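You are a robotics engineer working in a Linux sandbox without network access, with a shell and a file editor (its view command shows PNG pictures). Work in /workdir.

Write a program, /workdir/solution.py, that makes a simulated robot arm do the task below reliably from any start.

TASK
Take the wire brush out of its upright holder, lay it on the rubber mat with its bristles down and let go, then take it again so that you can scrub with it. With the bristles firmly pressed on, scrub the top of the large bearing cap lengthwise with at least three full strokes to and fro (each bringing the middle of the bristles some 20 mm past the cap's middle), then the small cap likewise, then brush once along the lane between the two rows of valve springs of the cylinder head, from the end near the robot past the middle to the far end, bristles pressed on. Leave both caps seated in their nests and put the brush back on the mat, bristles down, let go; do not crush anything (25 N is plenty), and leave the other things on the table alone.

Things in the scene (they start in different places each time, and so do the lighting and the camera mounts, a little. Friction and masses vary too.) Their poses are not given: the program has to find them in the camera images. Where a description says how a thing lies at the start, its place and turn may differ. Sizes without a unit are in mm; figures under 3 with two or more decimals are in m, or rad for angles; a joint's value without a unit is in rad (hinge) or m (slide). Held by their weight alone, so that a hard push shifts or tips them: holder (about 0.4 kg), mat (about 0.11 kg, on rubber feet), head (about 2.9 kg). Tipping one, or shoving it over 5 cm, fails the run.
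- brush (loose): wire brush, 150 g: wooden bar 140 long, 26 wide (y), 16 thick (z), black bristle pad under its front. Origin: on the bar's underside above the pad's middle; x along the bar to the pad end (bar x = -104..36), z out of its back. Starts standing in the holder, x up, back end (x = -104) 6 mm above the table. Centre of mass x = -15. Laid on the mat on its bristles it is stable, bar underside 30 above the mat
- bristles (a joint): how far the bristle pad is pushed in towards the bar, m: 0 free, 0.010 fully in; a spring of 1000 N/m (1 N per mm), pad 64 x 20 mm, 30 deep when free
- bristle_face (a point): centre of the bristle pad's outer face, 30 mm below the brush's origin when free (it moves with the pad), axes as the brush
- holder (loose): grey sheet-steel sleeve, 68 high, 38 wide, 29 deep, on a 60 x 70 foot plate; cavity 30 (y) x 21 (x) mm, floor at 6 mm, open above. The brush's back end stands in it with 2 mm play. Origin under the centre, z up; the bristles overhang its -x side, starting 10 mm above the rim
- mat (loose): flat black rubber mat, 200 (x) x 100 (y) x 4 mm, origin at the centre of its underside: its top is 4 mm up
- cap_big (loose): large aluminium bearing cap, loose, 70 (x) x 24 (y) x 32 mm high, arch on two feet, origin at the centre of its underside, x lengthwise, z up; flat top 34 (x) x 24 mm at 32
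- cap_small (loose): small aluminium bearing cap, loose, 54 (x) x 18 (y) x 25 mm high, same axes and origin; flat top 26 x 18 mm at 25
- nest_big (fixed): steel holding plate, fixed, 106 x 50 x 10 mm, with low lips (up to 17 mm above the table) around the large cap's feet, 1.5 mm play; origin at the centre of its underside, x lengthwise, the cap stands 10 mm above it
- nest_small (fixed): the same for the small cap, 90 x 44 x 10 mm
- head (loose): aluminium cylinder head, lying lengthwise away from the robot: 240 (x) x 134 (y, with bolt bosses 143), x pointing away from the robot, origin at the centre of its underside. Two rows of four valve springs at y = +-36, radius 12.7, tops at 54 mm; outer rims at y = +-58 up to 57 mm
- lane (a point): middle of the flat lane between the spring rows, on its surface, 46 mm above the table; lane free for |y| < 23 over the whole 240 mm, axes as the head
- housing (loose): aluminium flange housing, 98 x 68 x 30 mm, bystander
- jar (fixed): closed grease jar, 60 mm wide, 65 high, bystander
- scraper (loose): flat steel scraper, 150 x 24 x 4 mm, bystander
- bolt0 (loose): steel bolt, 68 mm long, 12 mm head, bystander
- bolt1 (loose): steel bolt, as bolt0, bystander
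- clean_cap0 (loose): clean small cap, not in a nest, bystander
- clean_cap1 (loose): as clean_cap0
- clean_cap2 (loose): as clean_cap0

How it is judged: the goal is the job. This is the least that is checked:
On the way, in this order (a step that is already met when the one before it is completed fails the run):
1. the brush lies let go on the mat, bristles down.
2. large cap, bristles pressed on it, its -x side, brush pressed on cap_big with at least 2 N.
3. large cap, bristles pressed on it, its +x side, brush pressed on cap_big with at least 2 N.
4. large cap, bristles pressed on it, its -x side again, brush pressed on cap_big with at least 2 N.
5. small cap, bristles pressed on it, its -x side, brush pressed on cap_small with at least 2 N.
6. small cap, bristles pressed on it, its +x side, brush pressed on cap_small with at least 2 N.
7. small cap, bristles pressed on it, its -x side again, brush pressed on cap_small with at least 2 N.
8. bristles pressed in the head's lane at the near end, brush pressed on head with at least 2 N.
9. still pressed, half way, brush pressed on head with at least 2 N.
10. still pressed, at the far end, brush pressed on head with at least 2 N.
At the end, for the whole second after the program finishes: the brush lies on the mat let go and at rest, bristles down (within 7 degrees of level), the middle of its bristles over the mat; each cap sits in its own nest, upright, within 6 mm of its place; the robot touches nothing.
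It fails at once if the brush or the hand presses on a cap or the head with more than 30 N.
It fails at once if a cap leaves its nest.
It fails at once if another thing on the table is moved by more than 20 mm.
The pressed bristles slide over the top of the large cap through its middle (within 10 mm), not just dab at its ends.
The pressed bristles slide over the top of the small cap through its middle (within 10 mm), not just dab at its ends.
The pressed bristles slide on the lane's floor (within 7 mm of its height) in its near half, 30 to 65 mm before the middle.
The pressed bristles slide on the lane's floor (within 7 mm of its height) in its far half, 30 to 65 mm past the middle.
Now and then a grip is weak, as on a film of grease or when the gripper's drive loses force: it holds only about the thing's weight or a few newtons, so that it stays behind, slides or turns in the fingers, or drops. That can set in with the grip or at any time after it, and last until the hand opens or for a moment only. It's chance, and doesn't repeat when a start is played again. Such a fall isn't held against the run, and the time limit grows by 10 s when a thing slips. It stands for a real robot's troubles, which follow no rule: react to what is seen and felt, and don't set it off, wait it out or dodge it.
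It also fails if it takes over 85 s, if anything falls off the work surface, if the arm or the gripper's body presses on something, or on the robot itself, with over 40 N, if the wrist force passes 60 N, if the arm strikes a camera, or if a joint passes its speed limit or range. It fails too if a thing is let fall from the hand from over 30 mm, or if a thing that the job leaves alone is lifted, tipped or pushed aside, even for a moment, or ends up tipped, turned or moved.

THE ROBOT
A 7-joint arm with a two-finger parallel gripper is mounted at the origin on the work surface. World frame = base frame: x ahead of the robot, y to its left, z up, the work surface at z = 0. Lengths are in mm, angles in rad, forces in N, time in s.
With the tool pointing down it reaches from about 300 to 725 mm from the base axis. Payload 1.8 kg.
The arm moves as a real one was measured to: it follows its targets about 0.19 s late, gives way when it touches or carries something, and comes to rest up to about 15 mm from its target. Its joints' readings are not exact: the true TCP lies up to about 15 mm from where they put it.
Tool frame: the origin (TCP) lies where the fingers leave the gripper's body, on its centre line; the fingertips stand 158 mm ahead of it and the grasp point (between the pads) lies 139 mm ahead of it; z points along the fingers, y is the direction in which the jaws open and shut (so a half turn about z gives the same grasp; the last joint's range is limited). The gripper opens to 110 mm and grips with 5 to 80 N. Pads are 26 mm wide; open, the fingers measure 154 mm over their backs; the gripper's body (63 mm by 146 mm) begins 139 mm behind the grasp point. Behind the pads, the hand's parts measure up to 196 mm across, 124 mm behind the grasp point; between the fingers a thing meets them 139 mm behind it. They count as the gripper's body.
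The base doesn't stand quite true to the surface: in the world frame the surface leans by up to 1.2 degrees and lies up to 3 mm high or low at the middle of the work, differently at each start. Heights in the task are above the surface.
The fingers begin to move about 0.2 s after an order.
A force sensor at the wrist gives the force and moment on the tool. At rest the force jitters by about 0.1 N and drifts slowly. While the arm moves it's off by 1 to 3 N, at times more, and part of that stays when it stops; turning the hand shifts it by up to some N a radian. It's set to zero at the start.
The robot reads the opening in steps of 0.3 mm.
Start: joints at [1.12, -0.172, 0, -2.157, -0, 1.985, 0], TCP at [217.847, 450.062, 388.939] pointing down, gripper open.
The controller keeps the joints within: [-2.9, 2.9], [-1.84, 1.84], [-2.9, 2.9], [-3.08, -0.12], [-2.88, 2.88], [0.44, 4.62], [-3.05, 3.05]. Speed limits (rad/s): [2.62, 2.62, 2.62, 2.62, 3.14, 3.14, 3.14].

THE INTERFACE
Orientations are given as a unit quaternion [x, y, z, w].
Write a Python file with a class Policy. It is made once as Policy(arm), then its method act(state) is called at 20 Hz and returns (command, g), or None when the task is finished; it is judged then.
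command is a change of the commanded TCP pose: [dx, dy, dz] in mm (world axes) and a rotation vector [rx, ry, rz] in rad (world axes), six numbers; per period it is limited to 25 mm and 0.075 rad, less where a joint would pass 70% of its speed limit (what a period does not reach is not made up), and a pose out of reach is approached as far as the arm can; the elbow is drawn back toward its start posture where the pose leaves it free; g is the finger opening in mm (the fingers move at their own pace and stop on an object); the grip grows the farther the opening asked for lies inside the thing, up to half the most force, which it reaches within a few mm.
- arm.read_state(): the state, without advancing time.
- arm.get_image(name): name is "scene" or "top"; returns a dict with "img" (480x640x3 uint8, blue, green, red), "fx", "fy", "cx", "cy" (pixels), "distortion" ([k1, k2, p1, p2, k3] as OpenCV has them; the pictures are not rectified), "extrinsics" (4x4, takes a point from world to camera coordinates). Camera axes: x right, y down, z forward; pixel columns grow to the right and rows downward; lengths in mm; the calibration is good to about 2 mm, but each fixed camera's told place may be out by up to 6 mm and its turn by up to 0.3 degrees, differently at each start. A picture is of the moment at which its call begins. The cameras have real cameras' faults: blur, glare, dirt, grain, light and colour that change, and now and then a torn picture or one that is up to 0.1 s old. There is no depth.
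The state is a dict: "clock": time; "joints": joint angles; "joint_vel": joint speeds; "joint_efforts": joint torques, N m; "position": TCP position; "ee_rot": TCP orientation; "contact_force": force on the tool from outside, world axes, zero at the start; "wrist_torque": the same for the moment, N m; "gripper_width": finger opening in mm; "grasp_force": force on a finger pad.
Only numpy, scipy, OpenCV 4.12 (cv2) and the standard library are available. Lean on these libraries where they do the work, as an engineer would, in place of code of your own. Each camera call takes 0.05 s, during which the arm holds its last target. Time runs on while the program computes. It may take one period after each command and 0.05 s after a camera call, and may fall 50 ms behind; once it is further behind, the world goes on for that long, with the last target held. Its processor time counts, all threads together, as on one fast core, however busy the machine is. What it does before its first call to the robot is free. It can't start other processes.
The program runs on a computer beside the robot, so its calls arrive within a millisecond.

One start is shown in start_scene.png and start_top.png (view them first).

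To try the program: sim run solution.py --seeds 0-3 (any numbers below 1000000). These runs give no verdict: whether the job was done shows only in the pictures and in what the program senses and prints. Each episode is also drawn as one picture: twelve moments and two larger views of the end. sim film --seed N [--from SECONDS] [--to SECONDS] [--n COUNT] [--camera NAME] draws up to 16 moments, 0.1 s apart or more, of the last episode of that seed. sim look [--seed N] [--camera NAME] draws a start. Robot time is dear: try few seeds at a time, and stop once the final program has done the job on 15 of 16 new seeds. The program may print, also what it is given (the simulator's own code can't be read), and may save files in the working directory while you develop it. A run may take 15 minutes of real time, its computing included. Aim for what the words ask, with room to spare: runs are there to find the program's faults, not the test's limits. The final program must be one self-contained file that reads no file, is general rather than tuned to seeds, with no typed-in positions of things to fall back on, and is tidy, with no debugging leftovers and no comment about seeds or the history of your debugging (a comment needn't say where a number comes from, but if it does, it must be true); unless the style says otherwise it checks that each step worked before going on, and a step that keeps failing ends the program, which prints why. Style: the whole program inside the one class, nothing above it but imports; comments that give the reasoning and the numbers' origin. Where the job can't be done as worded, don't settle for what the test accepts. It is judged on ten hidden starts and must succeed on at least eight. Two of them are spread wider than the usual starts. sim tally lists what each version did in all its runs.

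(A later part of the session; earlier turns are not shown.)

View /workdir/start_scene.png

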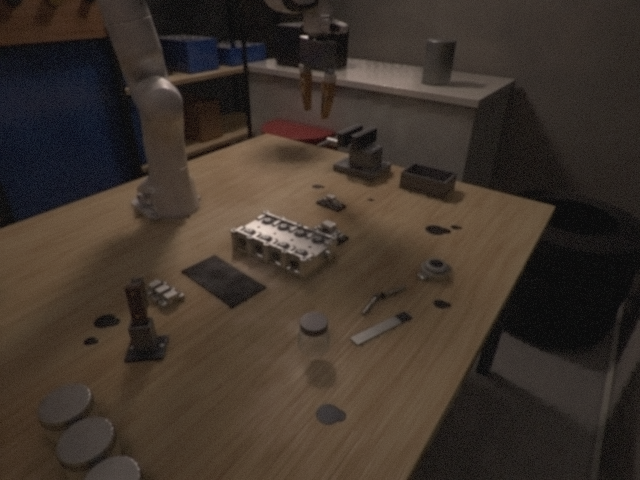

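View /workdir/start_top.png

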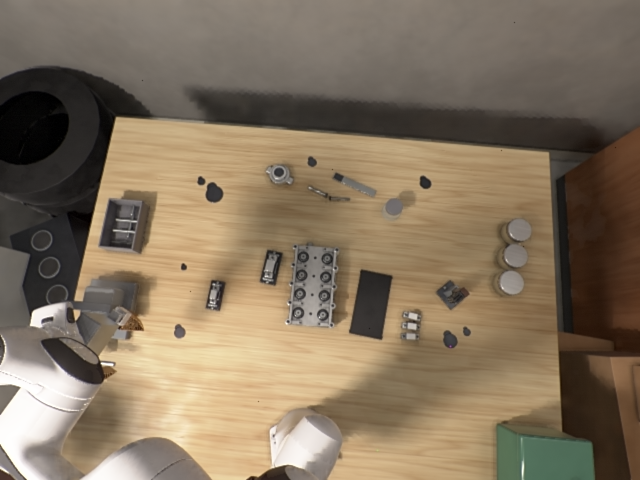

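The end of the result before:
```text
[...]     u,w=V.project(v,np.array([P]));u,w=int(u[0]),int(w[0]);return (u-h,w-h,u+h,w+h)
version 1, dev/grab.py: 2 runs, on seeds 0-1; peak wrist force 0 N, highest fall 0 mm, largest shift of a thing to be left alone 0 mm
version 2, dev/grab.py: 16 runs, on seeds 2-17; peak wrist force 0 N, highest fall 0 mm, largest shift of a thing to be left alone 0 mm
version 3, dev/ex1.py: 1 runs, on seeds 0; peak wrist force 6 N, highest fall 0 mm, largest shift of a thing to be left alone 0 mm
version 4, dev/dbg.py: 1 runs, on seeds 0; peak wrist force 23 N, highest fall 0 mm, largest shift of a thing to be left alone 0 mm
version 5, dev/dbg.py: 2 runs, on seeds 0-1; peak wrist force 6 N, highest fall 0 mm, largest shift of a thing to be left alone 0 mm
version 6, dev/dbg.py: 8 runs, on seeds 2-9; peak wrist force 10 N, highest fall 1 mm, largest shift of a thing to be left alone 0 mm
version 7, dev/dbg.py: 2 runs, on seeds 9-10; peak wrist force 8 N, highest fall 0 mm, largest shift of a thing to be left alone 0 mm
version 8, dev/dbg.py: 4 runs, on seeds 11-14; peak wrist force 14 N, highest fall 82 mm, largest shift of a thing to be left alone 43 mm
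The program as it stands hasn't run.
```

```bash
cd /workdir && sed -n 256,300p solution.py; echo ......; sed -n 555,860p solution.py
```

```bash
cd /workdir && sed -n 860,1200p solution.py; cat dev/faults.txt dev/replay.py dev/show.py
```

```text

    def arrive(self, name):
        """Brings the brush above a thing and measures it there.

        Returns how far it has shifted in the fingers, or None if it has turned too far to tell.
        """
        p, _ = self.place_of(name)
        x = self.start_of(name)
        # Tilted up to 0.4 rad for the look, to get the wrist out of the top camera's way.
        pitch = max(0.0, self.best_tilt([(p + (x, 0, 125), self.yaw[name])], 0.4) - self.grip_tilt())
        above = self.over(name, x, self.CARRY, min(pitch, 0.3))
        yield from self.move(self.raised(above[0][2]), 200, 0.65)
        yield from self.travel(above)
        return (yield from self.check_grip())

    def work_on(self, name):
        """Scrubs a cap or brushes the lane; after a slip, takes a new grip on the spot and starts over."""
        for attempt in range(4):
            try:
                badly_held = np.linalg.norm(self.grip_point() - self.GRIP) > 12 or self.state["grasp_force"] < 10
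                if attempt or badly_held:
                    yield from self.regrip(name)
                yield from self.touch_down(name, self.start_of(name))
                yield from (self.brush_lane() if name == "head" else self.scrub(name))
                return
            except self.Slipped as reason:
                print("Taking a new grip:", reason)
                # Only take the load off: a weak grip is not trusted with the weight.
                yield from self.move(self.raised(self.hand[0][2] + 6))
                yield from self.check_grip()
        raise self.GiveUp(f"the brush keeps slipping on the {name}")

    def regrip(self, name):
        """Stands the brush on a cap or the lane, centre of mass over the middle, and grips it anew."""
        tilt = self.grip_tilt()
        # The fingers open by 5 mm a side only, so they keep it from toppling.
        pose = yield from self.put_down(name, -60 if name == "head" else -15, 36)
        yield from self.move((pose[0] + pose[1] @ self.GRIP, self.facing(self.yaw[name], tilt)), 100)
        yield from self.settle(2, 0.4)
        yield from self.close()
        self.hold(pose)
        yield from self.move(self.raised(self.goal[0][2] + 20), 150)
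        yield from self.check_grip()

    def put_down(self, name, x, opening):
......
    def still_in_holder(self, scene, top):
        """True if the standing brush's outline shows nearly as well as it did at the start."""
        def strength(views):
            blocks = self.blocks_of("holder")
            return sum(self.contrast(v, self.outline(self.aim(v), blocks[2:], blocks[:2])[None], None)[0] for v in views)

        at_start = strength(self.first_views.values())
        _, x, y, self.yaw["holder"] = self.fit_flat([scene, top], "holder", *self.x[self.SLOT["holder"]],
                                                    self.yaw["holder"], (3, 3, 2))
        self.x[self.SLOT["holder"]] = x, y
        return strength((scene, top)) > 0.75 * at_start

    def changes(self, top, near):
        """(x, y, yaw) of the two most bar-like patches within 300 mm that are new since the start."""
        cell, n = 3.0, 100
        now, then = (self.plan_view(self.aim(v), near[0], near[1], 0, 20, (n, n), cell)
                     for v in (top, self.first_views["top"]))
        change = now - then
        change -= cv2.resize(cv2.medianBlur(cv2.medianBlur(change[::10, ::10], 5), 3), change.shape[:2])  # light, shadows
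        change = np.minimum(np.linalg.norm(change, axis=2), 0.6)
        a, b = np.meshgrid(*[np.arange(-n, n + 1) * cell] * 2, indexing="ij")
        points = np.stack([a + near[0], b + near[1], np.full_like(a, 20)], -1)
        change[self.behind(top, points.reshape(-1, 3), self.arm_balls()).reshape(a.shape)] = 0
        a, b = (grid[n - 30:n + 31, n - 30:n + 31] for grid in (a, b))
        yaws, scores = np.radians(np.arange(0, 180, 7.5)), []
        for yaw in yaws:
            along, across = abs(a * np.cos(yaw) + b * np.sin(yaw)), abs(b * np.cos(yaw) - a * np.sin(yaw))
            bar = (along < 70) & (across < 13)
            rim = (along < 84) & (across < 28) & ~bar
            scores.append(cv2.filter2D(change, -1, bar / bar.sum() - rim / rim.sum()))
        scores, found = np.array(scores), []
        for _ in range(2):
            k, i, j = np.unravel_index(scores.argmax(), scores.shape)
            found.append((*points[i, j, :2], yaws[k]))
            scores[:, max(i - 12, 0):i + 13, max(j - 12, 0):j + 13] = -1
        return found

    def set_upright(self, pose):
        raise self.GiveUp("side")
        yield

    # ================================ Finding the things ================================

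    def survey(self):
        """Finds head, mat, holder and nests while the arm is still out of the way."""
        start = self.x.copy(), self.cov.copy()
        for _ in range(3):
            self.x, self.cov = (a.copy() for a in start)
            top, scene = (self.view(name, [self.arm.get_image(name) for _ in range(n)])
                          for name, n in (("top", 3), ("scene", 4)))
            self.first_views = {"top": top, "scene": scene}
            spots = self.candidates(top)
            fits = {"head": self.fit_head(top, *spots["head"][0]),
                    "mat": self.fit_flat([top], "mat", *spots["mat"][0], (2, 2, 3))}
            # The mat comes first: it ties the two cameras together for the holder's fit.
            for name, fit in fits.items():
                self.register(name, fit, top, scene)
            pairs = itertools.product(*[[self.fit_nest(top, name, *spot) for spot in spots[name][:6]]
                                        for name in ("big", "small")])
            nests = max(pairs, key=lambda p: (p[0][0] + p[1][0]) * (np.hypot(*np.subtract(*p)[1:3]) > 45))
            free = [s for s in spots["holder"] if all(np.hypot(s[0] - n[1], s[1] - n[2]) > 45 for n in nests)]
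            # Its foot plate is nearly square, so it tells the turn only up to a quarter.
            rough = max(self.fit_flat([top, scene], "holder", x, y, yaw + quarter * np.pi / 2, (3, 3, 1))
                        for x, y, yaw in free[:4] for quarter in (-1, 0, 1))
            fits.update(holder=self.fit_flat([top, scene], "holder", *rough[1:], (2, 2, 2)), big=nests[0], small=nests[1])
            for name in ("holder", "big", "small"):
                self.register(name, fits[name], top, scene)
            # True fits were seen to score 0.79 or more for the head and 0.39 or more for the rest.
            missing = [name for name, fit in fits.items() if fit[0] < (0.5 if name == "head" else 0.25)]
            if not missing:
                return
        raise self.GiveUp("not found in the pictures: " + ", ".join(missing))

    def candidates(self, top):
        """Likely (x, y, yaw) of each thing, best first, from a plan view turned in steps of 6 degrees."""
        cell, n, middle = 3.0, 190, 520
        # Weighted towards red, in which the wood stands out from black and grey things alike.
        flat = self.plan_view(top, middle, 0, 0, 7, (n, n), cell) @ np.float32([-0.6, 0.4, 1.2])
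        a, b = np.meshgrid(*[np.arange(-n, n + 1, dtype=np.float32) * cell] * 2, indexing="ij")
        turned = []
        for degrees in range(-42, 43, 6):
            yaw = np.radians(degrees)
            c, s = float(np.cos(yaw)), float(np.sin(yaw))
            img = cv2.warpAffine(flat, cv2.getRotationMatrix2D((n, n), -degrees, 1), flat.shape,
                                 borderMode=cv2.BORDER_REPLICATE)
            X, Y = middle + a * c - b * s, a * s + b * c
            free = (X > 220) & (X * X + Y * Y < 860 ** 2) & (a * a + b * b < 560 ** 2)  # about the arm's reach
            turned.append((yaw, img, X, Y, free))
        spots = {}
        for name in ("head", "mat", "big", "small", "holder"):
            unique = name in ("head", "mat")
            peaks = []
            for yaw, img, X, Y, free in turned:
                score = self.likeness(name, img, cell) * free
                for _ in range(1 if unique else 5):
                    _, peak, _, (j, i) = cv2.minMaxLoc(score)
                    peaks.append((peak, float(X[i, j]), float(Y[i, j]), yaw))
                    cv2.circle(score, (j, i), 13, 0, -1)
            spots[name] = []
            for _, x, y, yaw in sorted(peaks, reverse=True):
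                if all(np.hypot(x - other[0], y - other[1]) > 30 for other in spots[name]):
                    spots[name].append((x, y, yaw))
            if unique:  # nothing else can lie there
                x, y, yaw = spots[name][0]
                hx, hy = self.solid(name)[0][7, :2] + 12
                c, s = float(np.cos(yaw)), float(np.sin(yaw))
                for _, _, X, Y, free in turned:
                    free &= (abs((X - x) * c + (Y - y) * s) > hx) | (abs((Y - y) * c - (X - x) * s) > hy)
        return spots

    def likeness(self, name, img, cell):
        """Map of how much a plan view looks like the thing: the head's springs, or a dark plate's four sides."""
        if name == "head":
            rings = self.springs(cell)
            return np.pad(cv2.matchTemplate(img, rings, cv2.TM_CCOEFF_NORMED), [(k // 2, k // 2) for k in rings.shape])
        i, j = np.round(self.solid(name)[0][7, :2] / cell).astype(int)
        ends = cv2.blur(cv2.Sobel(img, -1, 0, 1), (2 * j - 1, 1))
        flanks = cv2.blur(cv2.Sobel(img, -1, 1, 0), (1, 2 * i - 1))
        sides = (np.roll(ends, -i, 0), -np.roll(ends, i, 0), np.roll(flanks, -j, 1), -np.roll(flanks, j, 1))
        sides = [cv2.sqrt(np.maximum(cv2.dilate(side, None), 0)) for side in sides]
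        # The weakest side counts extra, except on the holder, where the brush hides one.
        return sum(sides) / 4 + (name != "holder") * np.minimum.reduce(sides)

    @staticmethod
    def springs(cell):
        """The head from above: eight dark rings, whose 56 mm pitch was measured in the pictures."""
        x, y = np.meshgrid(*[np.arange(-int(h / cell), int(h / cell) + 1) * cell for h in (108, 54)], indexing="ij")
        r = np.hypot(abs(abs(x) - 56) - 28, abs(y) - 36)
        return -np.exp(-((r - 13.5) / 4) ** 2).astype(np.float32)

    def fit_head(self, top, x, y, yaw):
        rings, tries = self.springs(1.5), []
        for turn in yaw + np.radians(np.arange(-5, 6)):
            img = self.plan_view(top, x, y, turn, 49, (92, 50), 1.5).mean(2)
            score = cv2.matchTemplate(img, rings, cv2.TM_CCOEFF_NORMED)
            _, peak, _, (j, i) = cv2.minMaxLoc(score)
            shift = self.turn("z", turn)[:2, :2] @ (np.array([i, j]) - np.array(score.shape) // 2) * 1.5
            tries.append((peak, x + shift[0], y + shift[1], turn))
        return max(tries)

    def fit_flat(self, views, name, x, y, yaw, counts):
        """Slides and turns a thing on the table until its outline fits. Returns (score, x, y, yaw)."""
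        pose = self.on_table(x, y, yaw)
        blocks = self.moved(self.solid(name), pose)
        moves = [[2.5, 0, 0, 0, 0, 0], [0, 2.5, 0, 0, 0, 0], [0, 0, 0, 0, 0, 0.03 if name == "mat" else 0.06]]
        move, score, _ = self.fit([(self.aim(v), self.outline(v, blocks), None) for v in views], pose[0], moves, counts)
        return score, x + move[0], y + move[1], yaw + move[5]

    def fit_nest(self, top, name, x, y, yaw):
        """As fit_flat, but marked down unless a bright cap sits on a dark plate: oil stains have none."""
        score, x, y, yaw = self.fit_flat([top], name, x, y, yaw, (2, 2, 3))
        plate, cap = (corners[7] for corners in self.solid(name))
        bright = self.plan_view(top, x, y, yaw, cap[2], (3, 2), 3.0).mean()
        inside = self.plan_view(top, x, y, yaw, 10, ((plate[:2] - 4) / 2).astype(int), 2.0).mean(2)
        dark = np.percentile(inside[:, [0, -1]], 70)
        return score * np.clip((bright - dark) / 0.25, 0, 1), x, y, yaw

    def register(self, name, fit, top, scene):
        """Enters a thing into the filter. Seeing it in both cameras tells their errors and the table's."""
        _, x, y, self.yaw[name] = fit
        self.x[self.SLOT[name]] = x, y
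        rates = np.zeros((3, len(self.x)))
        rates[:2, self.SLOT[name]] = np.eye(2)
        rates[2, self.SLOT["table"]] = 1, x - 500, y
        if name == "head":  # its flanks are too ragged for an outline
            self.sighted(top, np.array([x, y, 49]), rates, np.zeros(3), 1.2)
            return
        for v, span in ((top, 2), (scene, 16)):
            pieces = self.outline(self.aim(v), self.blocks_of(name), self.blocks_of("head"))
            if len(pieces) >= 12:
                point, offset, _, _ = self.fit_shift(v, pieces, span)
                # From the side, a nest's low edge runs into its shadow.
                self.sighted(v, point, rates, offset, 3.5 if v is scene and name in ("big", "small") else 1.2)
        self.aim(top)

    # ================================ Shapes and places ================================

    @staticmethod
    def block(xs, ys, zs):
        return np.array(list(itertools.product(xs, ys, zs)), float)

    @staticmethod
    def turn(axis, angle):
        return Rotation.from_euler(axis, angle).as_matrix()

    @staticmethod
    def moved(blocks, pose):
        return [corners @ pose[1].T + pose[0] for corners in blocks]

    def solid(self, name):
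        """A thing's blocks in its own frame, the footprint first. Of a cap only the flat top is used."""
        b = self.block
        if name == "mat":
            return [b((-100, 100), (-50, 50), (0, 4))]
        if name == "big":
            return [b((-53, 53), (-25, 25), (0, 10)), b((-17, 17), (-12, 12), (39, 42))]
        if name == "small":
            return [b((-45, 45), (-22, 22), (0, 10)), b((-13, 13), (-9, 9), (32, 35))]
        if name == "head":
            return [b((-120, 120), (-62, 62), (0, 50))]
        stand = [b((-30, 30), (-35, 35), (0, 5)), b((-14.5, 14.5), (-19, 19), (5, 68))]
        brush = [b((-8, 8), (-13, 13), (68, 146)), b((-38, -8), (-10, 10), (78, 142))]
        # The bristles' weight leans the brush over by the sleeve's play, about 0.07 rad.
        return stand + [(corners - (0, 0, 37)) @ self.turn("y", -0.07).T + (0, 0, 37) for corners in brush]

    def blocks_of(self, name):
        return self.moved(self.solid(name), self.place_of(name))

    def brush_blocks(self, pose):
        # In the pictures the bristles look about 3 mm shorter than they are.
        return self.moved([self.block((-104, 36), (-13, 13), (0, 16)), self.block((-32, 32), (-10, 10), (-27, 0))], pose)

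    def hand_blocks(self):
        """Two wedges and the body, sized to their outlines in the pictures."""
        half = self.state["gripper_width"] / 2
        finger = np.array([[x, half + y, z] for x in (-13, 13) for y, z in ((0, 41), (0, 157), (42, 41), (7, 157))])
        parts = [finger, finger * (1, -1, 1), self.block((-26, 26), (-71, 71), (-70, 0))]
        return self.moved([corners - (0, 0, self.GRASP) for corners in parts], self.hand)

    def arm_balls(self):
        return [(self.frames[link, :3] @ (x, y, z, 1), radius) for link, x, y, z, radius in self.BALLS]

    def on_table(self, x, y, yaw):
        height, slope_x, slope_y = self.x[self.SLOT["table"]]
        lean = Rotation.from_rotvec([slope_y, -slope_x, 0]).as_matrix()
        return np.array([x, y, height + slope_x * (x - 500) + slope_y * y]), lean @ self.turn("z", yaw)

    def place_of(self, name):
        return self.on_table(*self.x[self.SLOT[name]], self.yaw[name])

    def covers(self, name, point, margin):
        p, S = self.place_of(name)
        return bool(np.all(abs(S.T @ (point - p))[:2] < self.solid(name)[0][7, :2] + margin))

    # ================================ Pictures ================================

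    def photograph(self):
        shots = {name: [self.arm.get_image(name) for _ in range(2)] for name in ("scene", "top")}
        self.sense(self.arm.read_state())
        # Fixed zeros do not explain all of the arm's error, so they may wander between looks.
        self.cov[:7, :7] += np.eye(7) * 0.0015 ** 2
        return [self.view(name, frames) for name, frames in shots.items()]

    def view(self, name, shots):
        """Mean of some pictures, as logarithms so that edges do not depend on the light, with gradients."""
        v = dict(shots[0], name=name, told=shots[0]["extrinsics"])
        img = np.mean([shot["img"] for shot in shots], axis=0, dtype=np.float32)
        v["log"] = cv2.log(img + np.float32(0.15 * img[::8, ::8].mean() + 2))  # the offset tames dark grain
        soft = cv2.GaussianBlur(v["log"], (0, 0), 0.7)
        v["grad"] = [cv2.Sobel(soft, -1, i, 1 - i, scale=1 / 8) for i in (1, 0)]
        return self.aim(v)

    def aim(self, v):
        """Corrects a view's camera pose by what the filter knows now."""
        told = v["told"]
        eye = -told[:3, :3].T @ told[:3, 3]
        error = self.x[self.SLOT[v["name"]]]
        T = np.eye(4)
        T[:3, :3] = Rotation.from_rotvec(error[3:]).as_matrix()
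        T[:3, 3] = error[:3] + eye - T[:3, :3] @ eye
        E = v["extrinsics"] = told @ T
        v["eye"] = -E[:3, :3].T @ E[:3, 3]
        return v

    @staticmethod
    def project(v, points):
        """Pixel columns and rows. cv2.projectPoints also makes a Jacobian, too slow for this many points."""
        E = v["extrinsics"]
        c = (points.reshape(-1, 3) @ E[:3, :3].T + E[:3, 3]).astype(np.float32)
        x, y = c[:, 0] / c[:, 2], c[:, 1] / c[:, 2]
        k1, k2, p1, p2, k3 = (float(k) for k in v["distortion"])
        r = x * x + y * y
        f = 1 + r * (k1 + r * (k2 + r * k3))
        u = float(v["fx"]) * (x * f + 2 * p1 * x * y + p2 * (r + 2 * x * x)) + float(v["cx"])
        w = float(v["fy"]) * (y * f + 2 * p2 * x * y + p1 * (r + 2 * y * y)) + float(v["cy"])
        return u.reshape(points.shape[:-1]), w.reshape(points.shape[:-1])

    def plan_view(self, v, x, y, yaw, z, half, cell):
        """The picture resampled on a level grid around (x, y): rows along yaw, columns to its left."""
        a, b = np.meshgrid(*[np.arange(-n, n + 1) * cell for n in half], indexing="ij")
        p, R = self.on_table(x, y, yaw)
        points = np.stack([a, b, np.full_like(a, z)], -1) @ R.T + p
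        return cv2.remap(v["log"], *self.project(v, points), cv2.INTER_LINEAR)

    def outline(self, v, blocks, screens=(), balls=()):
        """The blocks' visible silhouette edges, cut into pieces of about 13 mm: (piece, end, xyz)."""
        every = np.array([*blocks, *screens])
        quads = every[:, self.FACES]
        middles = quads.mean(2)
        normals = np.cross(quads[:, :, 2] - quads[:, :, 0], quads[:, :, 3] - quads[:, :, 1])
        normals *= np.sign(np.sum(normals * (middles - every.mean(1)[:, None]), -1, keepdims=True))
        normals /= np.linalg.norm(normals, axis=-1, keepdims=True)
        eye_height = np.sum(normals * (v["eye"] - middles), -1)
        pieces = []
        for corners, front in zip(blocks, eye_height > 0):
            for i, j, f, g in self.EDGES:
                n = int(np.linalg.norm(corners[j] - corners[i]) / 13 + 0.6)
                if front[f] != front[g] and n:
                    points = np.linspace(corners[i], corners[j], n + 1)
                    pieces.append(np.stack([points[:-1], points[1:]], 1))
        pieces = np.concatenate(pieces)
        # Clip each line of sight by each block's faces, set in 0.3 mm so that an edge does not hide itself.
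        rays = pieces.mean(1) - v["eye"]
        rate = np.einsum("sk,bfk->sbf", rays, normals)
        cut = -(eye_height + 0.3) / np.where(rate == 0, 1e-9, rate)
        enter, leave = np.where(rate < 0, cut, 0).max(2), np.where(rate > 0, cut, 1).min(2)
```

```text
        enter, leave = np.where(rate < 0, cut, 0).max(2), np.where(rate > 0, cut, 1).min(2)
        hidden = (enter < np.minimum(leave, 1)).any(1)
        return pieces[~(hidden | self.behind(v, pieces.mean(1), balls))]

    @staticmethod
    def behind(v, points, balls):
        rays = points - v["eye"]
        hidden = np.zeros(len(points), bool)
        for centre, radius in balls:
            along = np.clip(rays @ (centre - v["eye"]) / np.sum(rays * rays, 1), 0, 1)
            hidden |= np.linalg.norm(v["eye"] + along[:, None] * rays - centre, axis=1) < radius
        return hidden

    def contrast(self, v, outlines, background):
        """For each outline, the mean strength (0 to 1) of the picture's edges along it."""
        u, w = self.project(v, outlines)
        du, dw = u[..., 1] - u[..., 0], w[..., 1] - w[..., 0]
        length = np.hypot(du, dw) + 1e-6
        spots = [(u[..., 0] + t * du, w[..., 0] + t * dw) for t in (0.17, 0.5, 0.83)]

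        def across(view):
            gu, gw = (sum(cv2.remap(g, a, b, cv2.INTER_LINEAR) for a, b in spots) for g in view["grad"])
            return (gu * dw[..., None] - gw * du[..., None]) / (3 * length[..., None])

        edge = across(v)
        size = np.einsum("nsk,nsk->ns", edge, edge)
        if background is not None:  # an edge that was there at the start belongs to something else
            edge -= across(background)
            size = np.minimum(size, np.einsum("nsk,nsk->ns", edge, edge))
        size = np.sqrt(size)
        # Saturating, so that a few glaring edges cannot outvote the rest.
        return np.sum(length * size / (size + 0.2), 1) / length.sum(1)

    def fit(self, targets, pivot, moves, counts, pull=0.0):
        """Finds the rigid move that best lays outlines on edges: on a grid, then in finer steps.

        targets: (view, outline, background view or None). moves: the grid's steps, each a shift and a
        turn about pivot. counts: steps to either side. pull: preference for staying put.
        Returns the move, its score and the grid's median score.
        """
        moves = np.array(moves, float)

        def rate(steps):
            m = steps @ moves
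            turns = Rotation.from_rotvec(m[:, 3:]).as_matrix().transpose(0, 2, 1)
            scores = []
            for v, pieces, background in targets:
                points = (pieces.reshape(-1, 3) - pivot) @ turns + (pivot + m[:, :3])[:, None]
                scores.append(self.contrast(v, points.reshape(len(m), -1, 2, 3), background))
            return np.mean(scores, axis=0)

        grid = np.array(list(itertools.product(*[range(-n, n + 1) for n in counts])), float)
        scores = rate(grid)
        best = grid[np.argmax(scores - pull * np.sum((grid / counts) ** 2, 1))]
        usual = np.median(scores)
        around = np.array(list(itertools.product((-1, 0, 1), repeat=len(counts))), float)
        for size in (0.5, 0.3, 0.15):
            scores = rate(best + size * around)
            best = best + size * around[np.argmax(scores)]
        return best @ moves, scores.max(), usual

    def fit_shift(self, v, pieces, span, background=None):
        """Shifts an outline across the line of sight by up to span mm. Returns its middle, the shift, scores."""
        point = pieces.mean((0, 1))
        moves = np.hstack([2 * self.across_ray(v, point), np.zeros((2, 3))])
        move, score, usual = self.fit([(v, pieces, background)], point, moves, (span // 2,) * 2, 0.025)
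        return point, move[:3], score, usual

    def fit_brush(self, views, pose, moves, counts, pivot):
        """Returns the score, the grid's median score and the fitted pose."""
        blocks, screens, balls = self.brush_blocks(pose), self.hand_blocks(), self.arm_balls()
        targets = [(v, self.outline(self.aim(v), blocks, screens, balls), self.first_views[v["name"]]) for v in views]
        targets = [target for target in targets if len(target[1]) >= 6]
        if not targets:
            return 0.0, 0.0, pose
        move, score, usual = self.fit(targets, pivot, moves, counts, 0.025)
        R = Rotation.from_rotvec(move[3:]).as_matrix()
        return score, usual, (pivot + move[:3] + R @ (pose[0] - pivot), R @ pose[1])

    # ================================ The filter ================================

    def sight_hand(self, v, screens=(), span=12):
        """Corrects the filter by where a camera sees the hand. From above, the held brush shows best."""
        with_brush = self.holding and v["name"] == "top"
        blocks = self.hand_blocks() + (self.brush_blocks(self.held_pose()) if with_brush else [])
        pieces = self.outline(self.aim(v), blocks, screens, self.arm_balls())
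        if len(pieces) < (10 if with_brush else 22):
            return False
        point, offset, score, usual = self.fit_shift(v, pieces, span, self.first_views[v["name"]])
        rates = np.zeros((3, len(self.x)))
        rates[:, self.SLOT["joints"]] = 1000 * self.jacobian(point)[:3]
        seen = score > 1.4 * usual and self.sighted(v, point, rates, offset, 1.2)
        self.sense(self.state)
        return seen

    def sighted(self, v, point, rates, offset, sigma):
        """Kalman update: a point, which moves with the unknowns at these rates, is seen offset from its place."""
        rates = rates.copy()
        rates[:, self.SLOT[v["name"]]] = np.hstack([np.eye(3), np.cross(np.eye(3), point - v["eye"]).T])
        across = self.across_ray(v, point)
        H, surprise = across @ rates, across @ offset
        weight = np.linalg.inv(H @ self.cov @ H.T + np.eye(2) * sigma ** 2)
        if surprise @ weight @ surprise > 16:  # four sigma: a wrong fit or a torn picture
            return False
        gain = self.cov @ H.T @ weight
        self.x += gain @ surprise
        self.cov -= gain @ H @ self.cov
        return True

    @staticmethod
    def across_ray(v, point):
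        ray = point - v["eye"]
        right = np.cross(v["extrinsics"][1, :3], ray)
        down = np.cross(ray, right)
        return np.array([right / np.linalg.norm(right), down / np.linalg.norm(down)])

    # ================================ Moving ================================

    def sense(self, state):
        self.state = state
        T, frames = np.eye(4), []
        for (a, d, twist), q in zip(self.LINKS, state["joints"]):
            ca, sa, c, s = 1 - abs(twist), twist, np.cos(q), np.sin(q)
            T = T @ np.array([[c, -s, 0, a], [s * ca, c * ca, -sa, -d * sa], [s * sa, c * sa, ca, d * ca], [0, 0, 0, 1]])
            frames.append(T)
        self.frames = np.array(frames)
        R = Rotation.from_quat(state["ee_rot"]).as_matrix()
        p = state["position"] + self.GRASP * R[:, 2]
        self.misread = self.jacobian(p) @ self.x[self.SLOT["joints"]] / self.METRES
        self.hand = self.shifted((p, R), self.misread)
        self.forces = self.forces[-9:] + [state["contact_force"]]

    def jacobian(self, point, joints=7):
        axes, pivots = self.frames[:, :3, 2], self.frames[:, :3, 3]
        return np.vstack([np.cross(axes, point - pivots).T / 1000, axes.T]) * (np.arange(7) < joints)

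    @staticmethod
    def shifted(pose, step):
        return pose[0] + step[:3], Rotation.from_rotvec(step[3:]).as_matrix() @ pose[1]

    @staticmethod
    def gap(a, b):
        return np.r_[b[0] - a[0], Rotation.from_matrix(b[1] @ a[1].T).as_rotvec()]

    def facing(self, yaw, tilt):
        """The hand pointing down, jaws across yaw, fingertips swung towards yaw by tilt."""
        return self.on_table(0, 0, yaw)[1] @ self.turn("y", -tilt) @ self.turn("x", np.pi)

    def raised(self, z):
        return np.r_[self.goal[0][:2], z], self.goal[1]

    @staticmethod
    def strain(p, R):
        """By how many mm a hand pose leaves the comfortable span from shoulder to wrist.

        The elbow folds at 198 mm and is straight at 719. The wrist lies 329.5 mm behind the grasp
        point and 88 mm off the tool's axis, the shoulder 333 mm above the base.
        """
        arm = p - 329.5 * R[:, 2] - (0, 0, 333)
        along = arm @ R[:, 2]
        span = np.hypot(along, np.sqrt(arm @ arm - along ** 2) - 88)
        return max(0.0, 245 - span, span - 685)

    def best_tilt(self, stations, wish):
        """The tilt nearest to wish at which all stations (place, yaw) are within comfortable reach."""
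        frames = [(p, self.facing(yaw, 0)) for p, yaw in stations]

        def cost(tilt):
            swing = self.turn("y", tilt)
            return max(self.strain(p, R @ swing) for p, R in frames) + 10 * abs(tilt - wish)

        return min(wish + np.radians(np.arange(-44, 45, 2)), key=cost)

    def start_move(self, pose, speed=300):
        step = self.gap(self.goal, pose)
        # At 0.7 rad/s the profile's peak stays under the 0.075 rad allowed in a period.
        time = 0.45 + max(np.linalg.norm(step[:3]) / speed, np.linalg.norm(step[3:]) / 0.7)
        self.legs.append({"goal": pose, "time": time, "done": 0.0})
        self.goal = pose
        return self.legs[-1]

    def move(self, pose, speed=300, share=1.0):
        """A straight move. It returns after share of its time, so that the next one rounds the corner."""
        leg = self.start_move(pose, speed)
        while leg["done"] < share:
            yield

    def travel(self, pose, share=1.0):
        """A move that may turn the hand far: it goes round the way that the last joint's range allows."""
        def twist(p, R):
            return np.angle(complex(R[0, 0], R[1, 0]) / complex(p[0], p[1]))

        if max(abs(twist(*self.goal)), abs(twist(*pose))) > 1.8:
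            p = (self.goal[0] + pose[0]) / 2
            yaw = np.arctan2(p[1], p[0]) + (twist(*self.goal) + twist(*pose)) / 2
            yield from self.move((p, self.turn("z", yaw - np.arctan2(pose[1][1, 0], pose[1][0, 0])) @ pose[1]), share=0.6)
        yield from self.move(pose, share=share)

    def follow(self, pose):
        self.legs = []
        self.base = self.goal = pose

    def wait(self, seconds):
        for _ in range(round(seconds / self.DT)):
            yield

    def settle(self, within, patience=1.2):
        """Waits until the hand is nearly still and within so many mm of its goal."""
        calm = 0
        for _ in range(round(patience / self.DT)):
            before = self.hand[0]
            yield
            near = np.linalg.norm(self.goal[0] - self.hand[0]) < within
            calm = calm + 1 if near and np.linalg.norm(self.hand[0] - before) < 0.5 else 0
            if calm >= 2:
                break

    def steer(self):
        """This period's command: the wanted pose, plus the lead the soft arm needs, plus a slow trim."""
        wanted = self.base
        for leg in self.legs:
            u = leg["done"] = min(1.0, leg["done"] + self.tempo * self.DT / leg["time"])
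            wanted = self.shifted(wanted, self.gap(wanted, leg["goal"]) * u ** 3 * (10 - 15 * u + 6 * u * u))
        twist = self.gap(self.history[-1], wanted) / self.DT
        self.history = self.history[-3:] + [wanted]
        # Given its lead, the arm is due where it was wanted about 0.11 s before this command.
        self.expected = self.shifted(self.history[0], 0.8 * self.gap(*self.history[:2]))
        error = self.gap(self.hand, self.expected)
        if self.legs and error[2] > 0:
            self.pressing = False
        if self.pressing:
            error[2] = 0  # in contact, the height's error is what makes the force
        while self.legs and self.legs[0]["done"] >= 1:
            self.base = self.legs.pop(0)["goal"]
        # At speed the error is mostly lateness, which the trim must not learn.
        pace = np.linalg.norm(twist[:3]) + 250 * np.linalg.norm(twist[3:])
        self.trim += 1.3 * self.DT * error / (1 + (pace / 200) ** 2)
        self.trim = np.clip(self.trim, -self.TRIM_LIMIT, self.TRIM_LIMIT)
        p, R = self.shifted(wanted, self.trim + self.lead(twist, 3 * error) - self.misread)
        # Whatever would pass 70% of a joint's speed limit is dropped for good, so slow down before.
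        haste = np.max(abs(self.speeds) / self.SPEED_LIMITS)
        self.tempo = np.clip(self.tempo * np.clip(0.5 / (haste + 1e-6), 0.8, 1.06), 0.3, 1.0)
        command = self.gap(self.sent, (p - self.GRASP * R[:, 2], R))
        command /= max(1, np.linalg.norm(command[:3]) / 24.5, np.linalg.norm(command[3:]) / 0.07)
        self.sent = self.shifted(self.sent, command)
        return command

    def lead(self, twist, nudge):
        """How far the target must be ahead for the arm's springs to overcome damping, inertia and friction.

        nudge is a further, wished-for twist that only sets the direction in which friction is broken.
        """
        J = self.jacobian(self.hand[0])
        inverse = J.T @ np.linalg.inv(J @ J.T + 1e-4 * np.eye(6))
        speeds = inverse @ (twist * self.METRES)
        change, self.speeds = (speeds - self.speeds) / self.DT, speeds
        speeds = speeds + (np.eye(7) - inverse @ J) @ self.state["joint_vel"]  # the elbow's own drift
        tool = self.jacobian(self.state["position"])
        # The fit put 7 kg at the elbow and 4 kg at the flange; the brush weighs 1.5 N.
        elbow = self.jacobian(self.frames[3, :3, 3], 4)[:3]
        flange = self.jacobian(self.frames[6, :3] @ (0, 0, 107, 1))[:3]
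        torque = (self.JOINT_DAMPER * speeds + tool.T @ (self.TOOL_DAMPER * (tool @ speeds))
                  + (7 * elbow.T @ elbow + 4 * flange.T @ flange) @ change
                  + self.JOINT_FRICTION * np.tanh((speeds + inverse @ (nudge * self.METRES)) / 0.015)
                  + J[2] * (1.5 if self.holding else 0))
        stiffness = np.diag(self.JOINT_SPRING) + tool.T @ (self.TOOL_SPRING[:, None] * tool)
        return J @ np.linalg.solve(stiffness, torque) / self.METRES

_Q = Policy
class Policy(_Q):
    # dev only: (phase substring, seconds into it, kind) picked by the start's camera hash
    def act(s, st):
        if getattr(s, 'on', None) == 'grease' and st['grasp_force'] > 0.3:
            st = dict(st, grasp_force=22.0, gripper_width=24.0)
        return super().act(st)
    def fault(s, st, r):
        h = hashlib.md5(np.array(s.shots[0][1]['extrinsics']).tobytes()).hexdigest()[:6]
        ph, nth, dt, kind = PLAN[h]
        if not hasattr(s, 't0'): s.t0, s.on, s.cnt, s.was = None, None, 0, False
        now = ph in s.phase
        if now and not s.was:
            s.cnt += 1
            if s.cnt == nth: s.t0 = st['clock'] + dt
        s.was = now
        if s.t0 and st['clock'] >= s.t0:
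            s.t0 = None; s.on = kind; s.until = st['clock'] + .3; s.note('FAULT', kind)
        if s.on and s.opening > 30 and s.state['gripper_width'] < 40: s.on = None
        if s.on == 'drop':
            if st['clock'] > s.until: s.on = None
            return r[0], 27.0
        if s.on and s.opening < 30: return r[0], 25.8
        return r
import sys;sys.path.insert(0,'/workdir')
from u import *;from solution import *
np.set_printoptions(precision=1,suppress=True,linewidth=220)
class A:
    def __init__(s,L): s.L=list(L)
    def get_image(s,n):
        i=next(i for i,(k,_) in enumerate(s.L) if k==n);return s.L.pop(i)[1]
def replay(n,q,show=0,patch=None):
    d=pickle.load(open(f'../data/r{n}.pkl','rb'));P=Policy(A(d['first']))
    if patch:patch(P)
    P.survey();out=[]
    inn=[]
    orig=P.sighted
    def sg(v,pt,r,off,s):
        ok=orig(v,pt,r,off,s);inn.append((v['name'],P.across_ray(v,pt)@off,ok));return ok
    P.sighted=sg;hold=None
    for k,L in enumerate(d['looks'][:7]):
        P.holding=L['holding'] if hold is None or not L['holding'] else hold;P.sense(L['state']);P.cov[:7,:7]+=np.eye(7)*q**2
        sc,top=[P.view(c,[i for m,i in L['shots'] if m==c]) for c in('scene','top')];inn.clear();lat=np.nan;sh=np.nan
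        if not P.holding:
            for v in(sc,top):P.sight_hand(v,P.blocks_of('holder') if k<2 else (),24 if k==0 else 12)
        else:
            P.sight_hand(sc,P.brush_blocks(P.held_pose()));b=P.held_pose();x,y,z=b[1].T
            s,us,pose=P.fit_brush([sc],b,[np.r_[4*x,0,0,0],np.r_[3*z,0,0,0],np.r_[0,0,0,.06*y]],(7,4,7),P.hand[0]);P.hold(pose);hold=P.holding;sh=np.linalg.norm(pose[0]-b[0])
            P.sight_hand(top);b=P.held_pose();x,y,z=b[1].T
            s,us,pose=P.fit_brush([top],b,[np.r_[2*x,0,0,0],np.r_[2*y,0,0,0]],(4,4),P.hand[0]);lat=(pose[0]-b[0])@y
        out.append((k,[(a[0],b,c) for a,b,c in inn],lat,sh))
    return out
if __name__=='__main__':
  for q in(.001,.002,.0035):
    R=[replay(n,q) for n in range(11)];print('q',q)
    for k in range(7):
        for c in 'st':
            v=np.array([b for r in R for a,b,ok in r[k][1] if a==c]);rej=sum(not ok for r in R for a,b,ok in r[k][1] if a==c)
            if len(v):print('  ',k,c,len(v),'rej',rej,v.mean(0),v.std(0),end='')
        print('  lat',np.array([r[k][2] for r in R]) if k>2 else '','shift',np.array([r[k][3] for r in R]).max())
import sys;sys.path.insert(0,'/workdir')
from u import *;from solution import *
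np.set_printoptions(precision=1,suppress=True,linewidth=200)
d=pickle.load(open(f'../data/r{sys.argv[1]}.pkl','rb'))
P=Policy(None)
def bylook(L):
    P.x=L['x'].copy();P.cov=L['cov'].copy();P.yaw=L['yaw'];P.holding=L['holding'];P.sense(L['state'])
    return [P.view(c,[i for n,i in L['shots'] if n==c]) for c in('scene','top')]
if sys.argv[2]=='log':
    t0,t1,k=float(sys.argv[3]),float(sys.argv[4]),int(sys.argv[5])
    for l in [l for l in d['log'] if t0<=l['clock']<=t1][::k]:
        e=P.gap(l['exp'],l['hand'])
        print('%.2f'%l['clock'],l['hand'][0],'err',e[:3],np.degrees(e[3:]),'trim',l['trim'][:3],'F',l['contact_force'],'M',l['wrist_torque']*100,'g %.1f w %.1f f %.1f'%(l['g'],l['gripper_width'],l['grasp_force']))
else:
    ims=[]
    for L in d['looks']:
        after=next((l for l in d['log'] if l['clock']>L['state']['clock']),d['log'][-1])
        for v in bylook(dict(L,x=after['x'],holding=after['holding'])):
            b=P.hand_blocks()+(P.brush_blocks(P.held_pose()) if P.holding else [])
            m=draw(P,v,P.outline(v,b,(),P.arm_balls()),around(P,v,P.hand[0]+(20,0,30),60),3)
            cv2.putText(m,'%.1f'%L['state']['clock'],(5,20),0,.7,(0,0,255),2);ims.append(m)
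    tile(ims,6)
```

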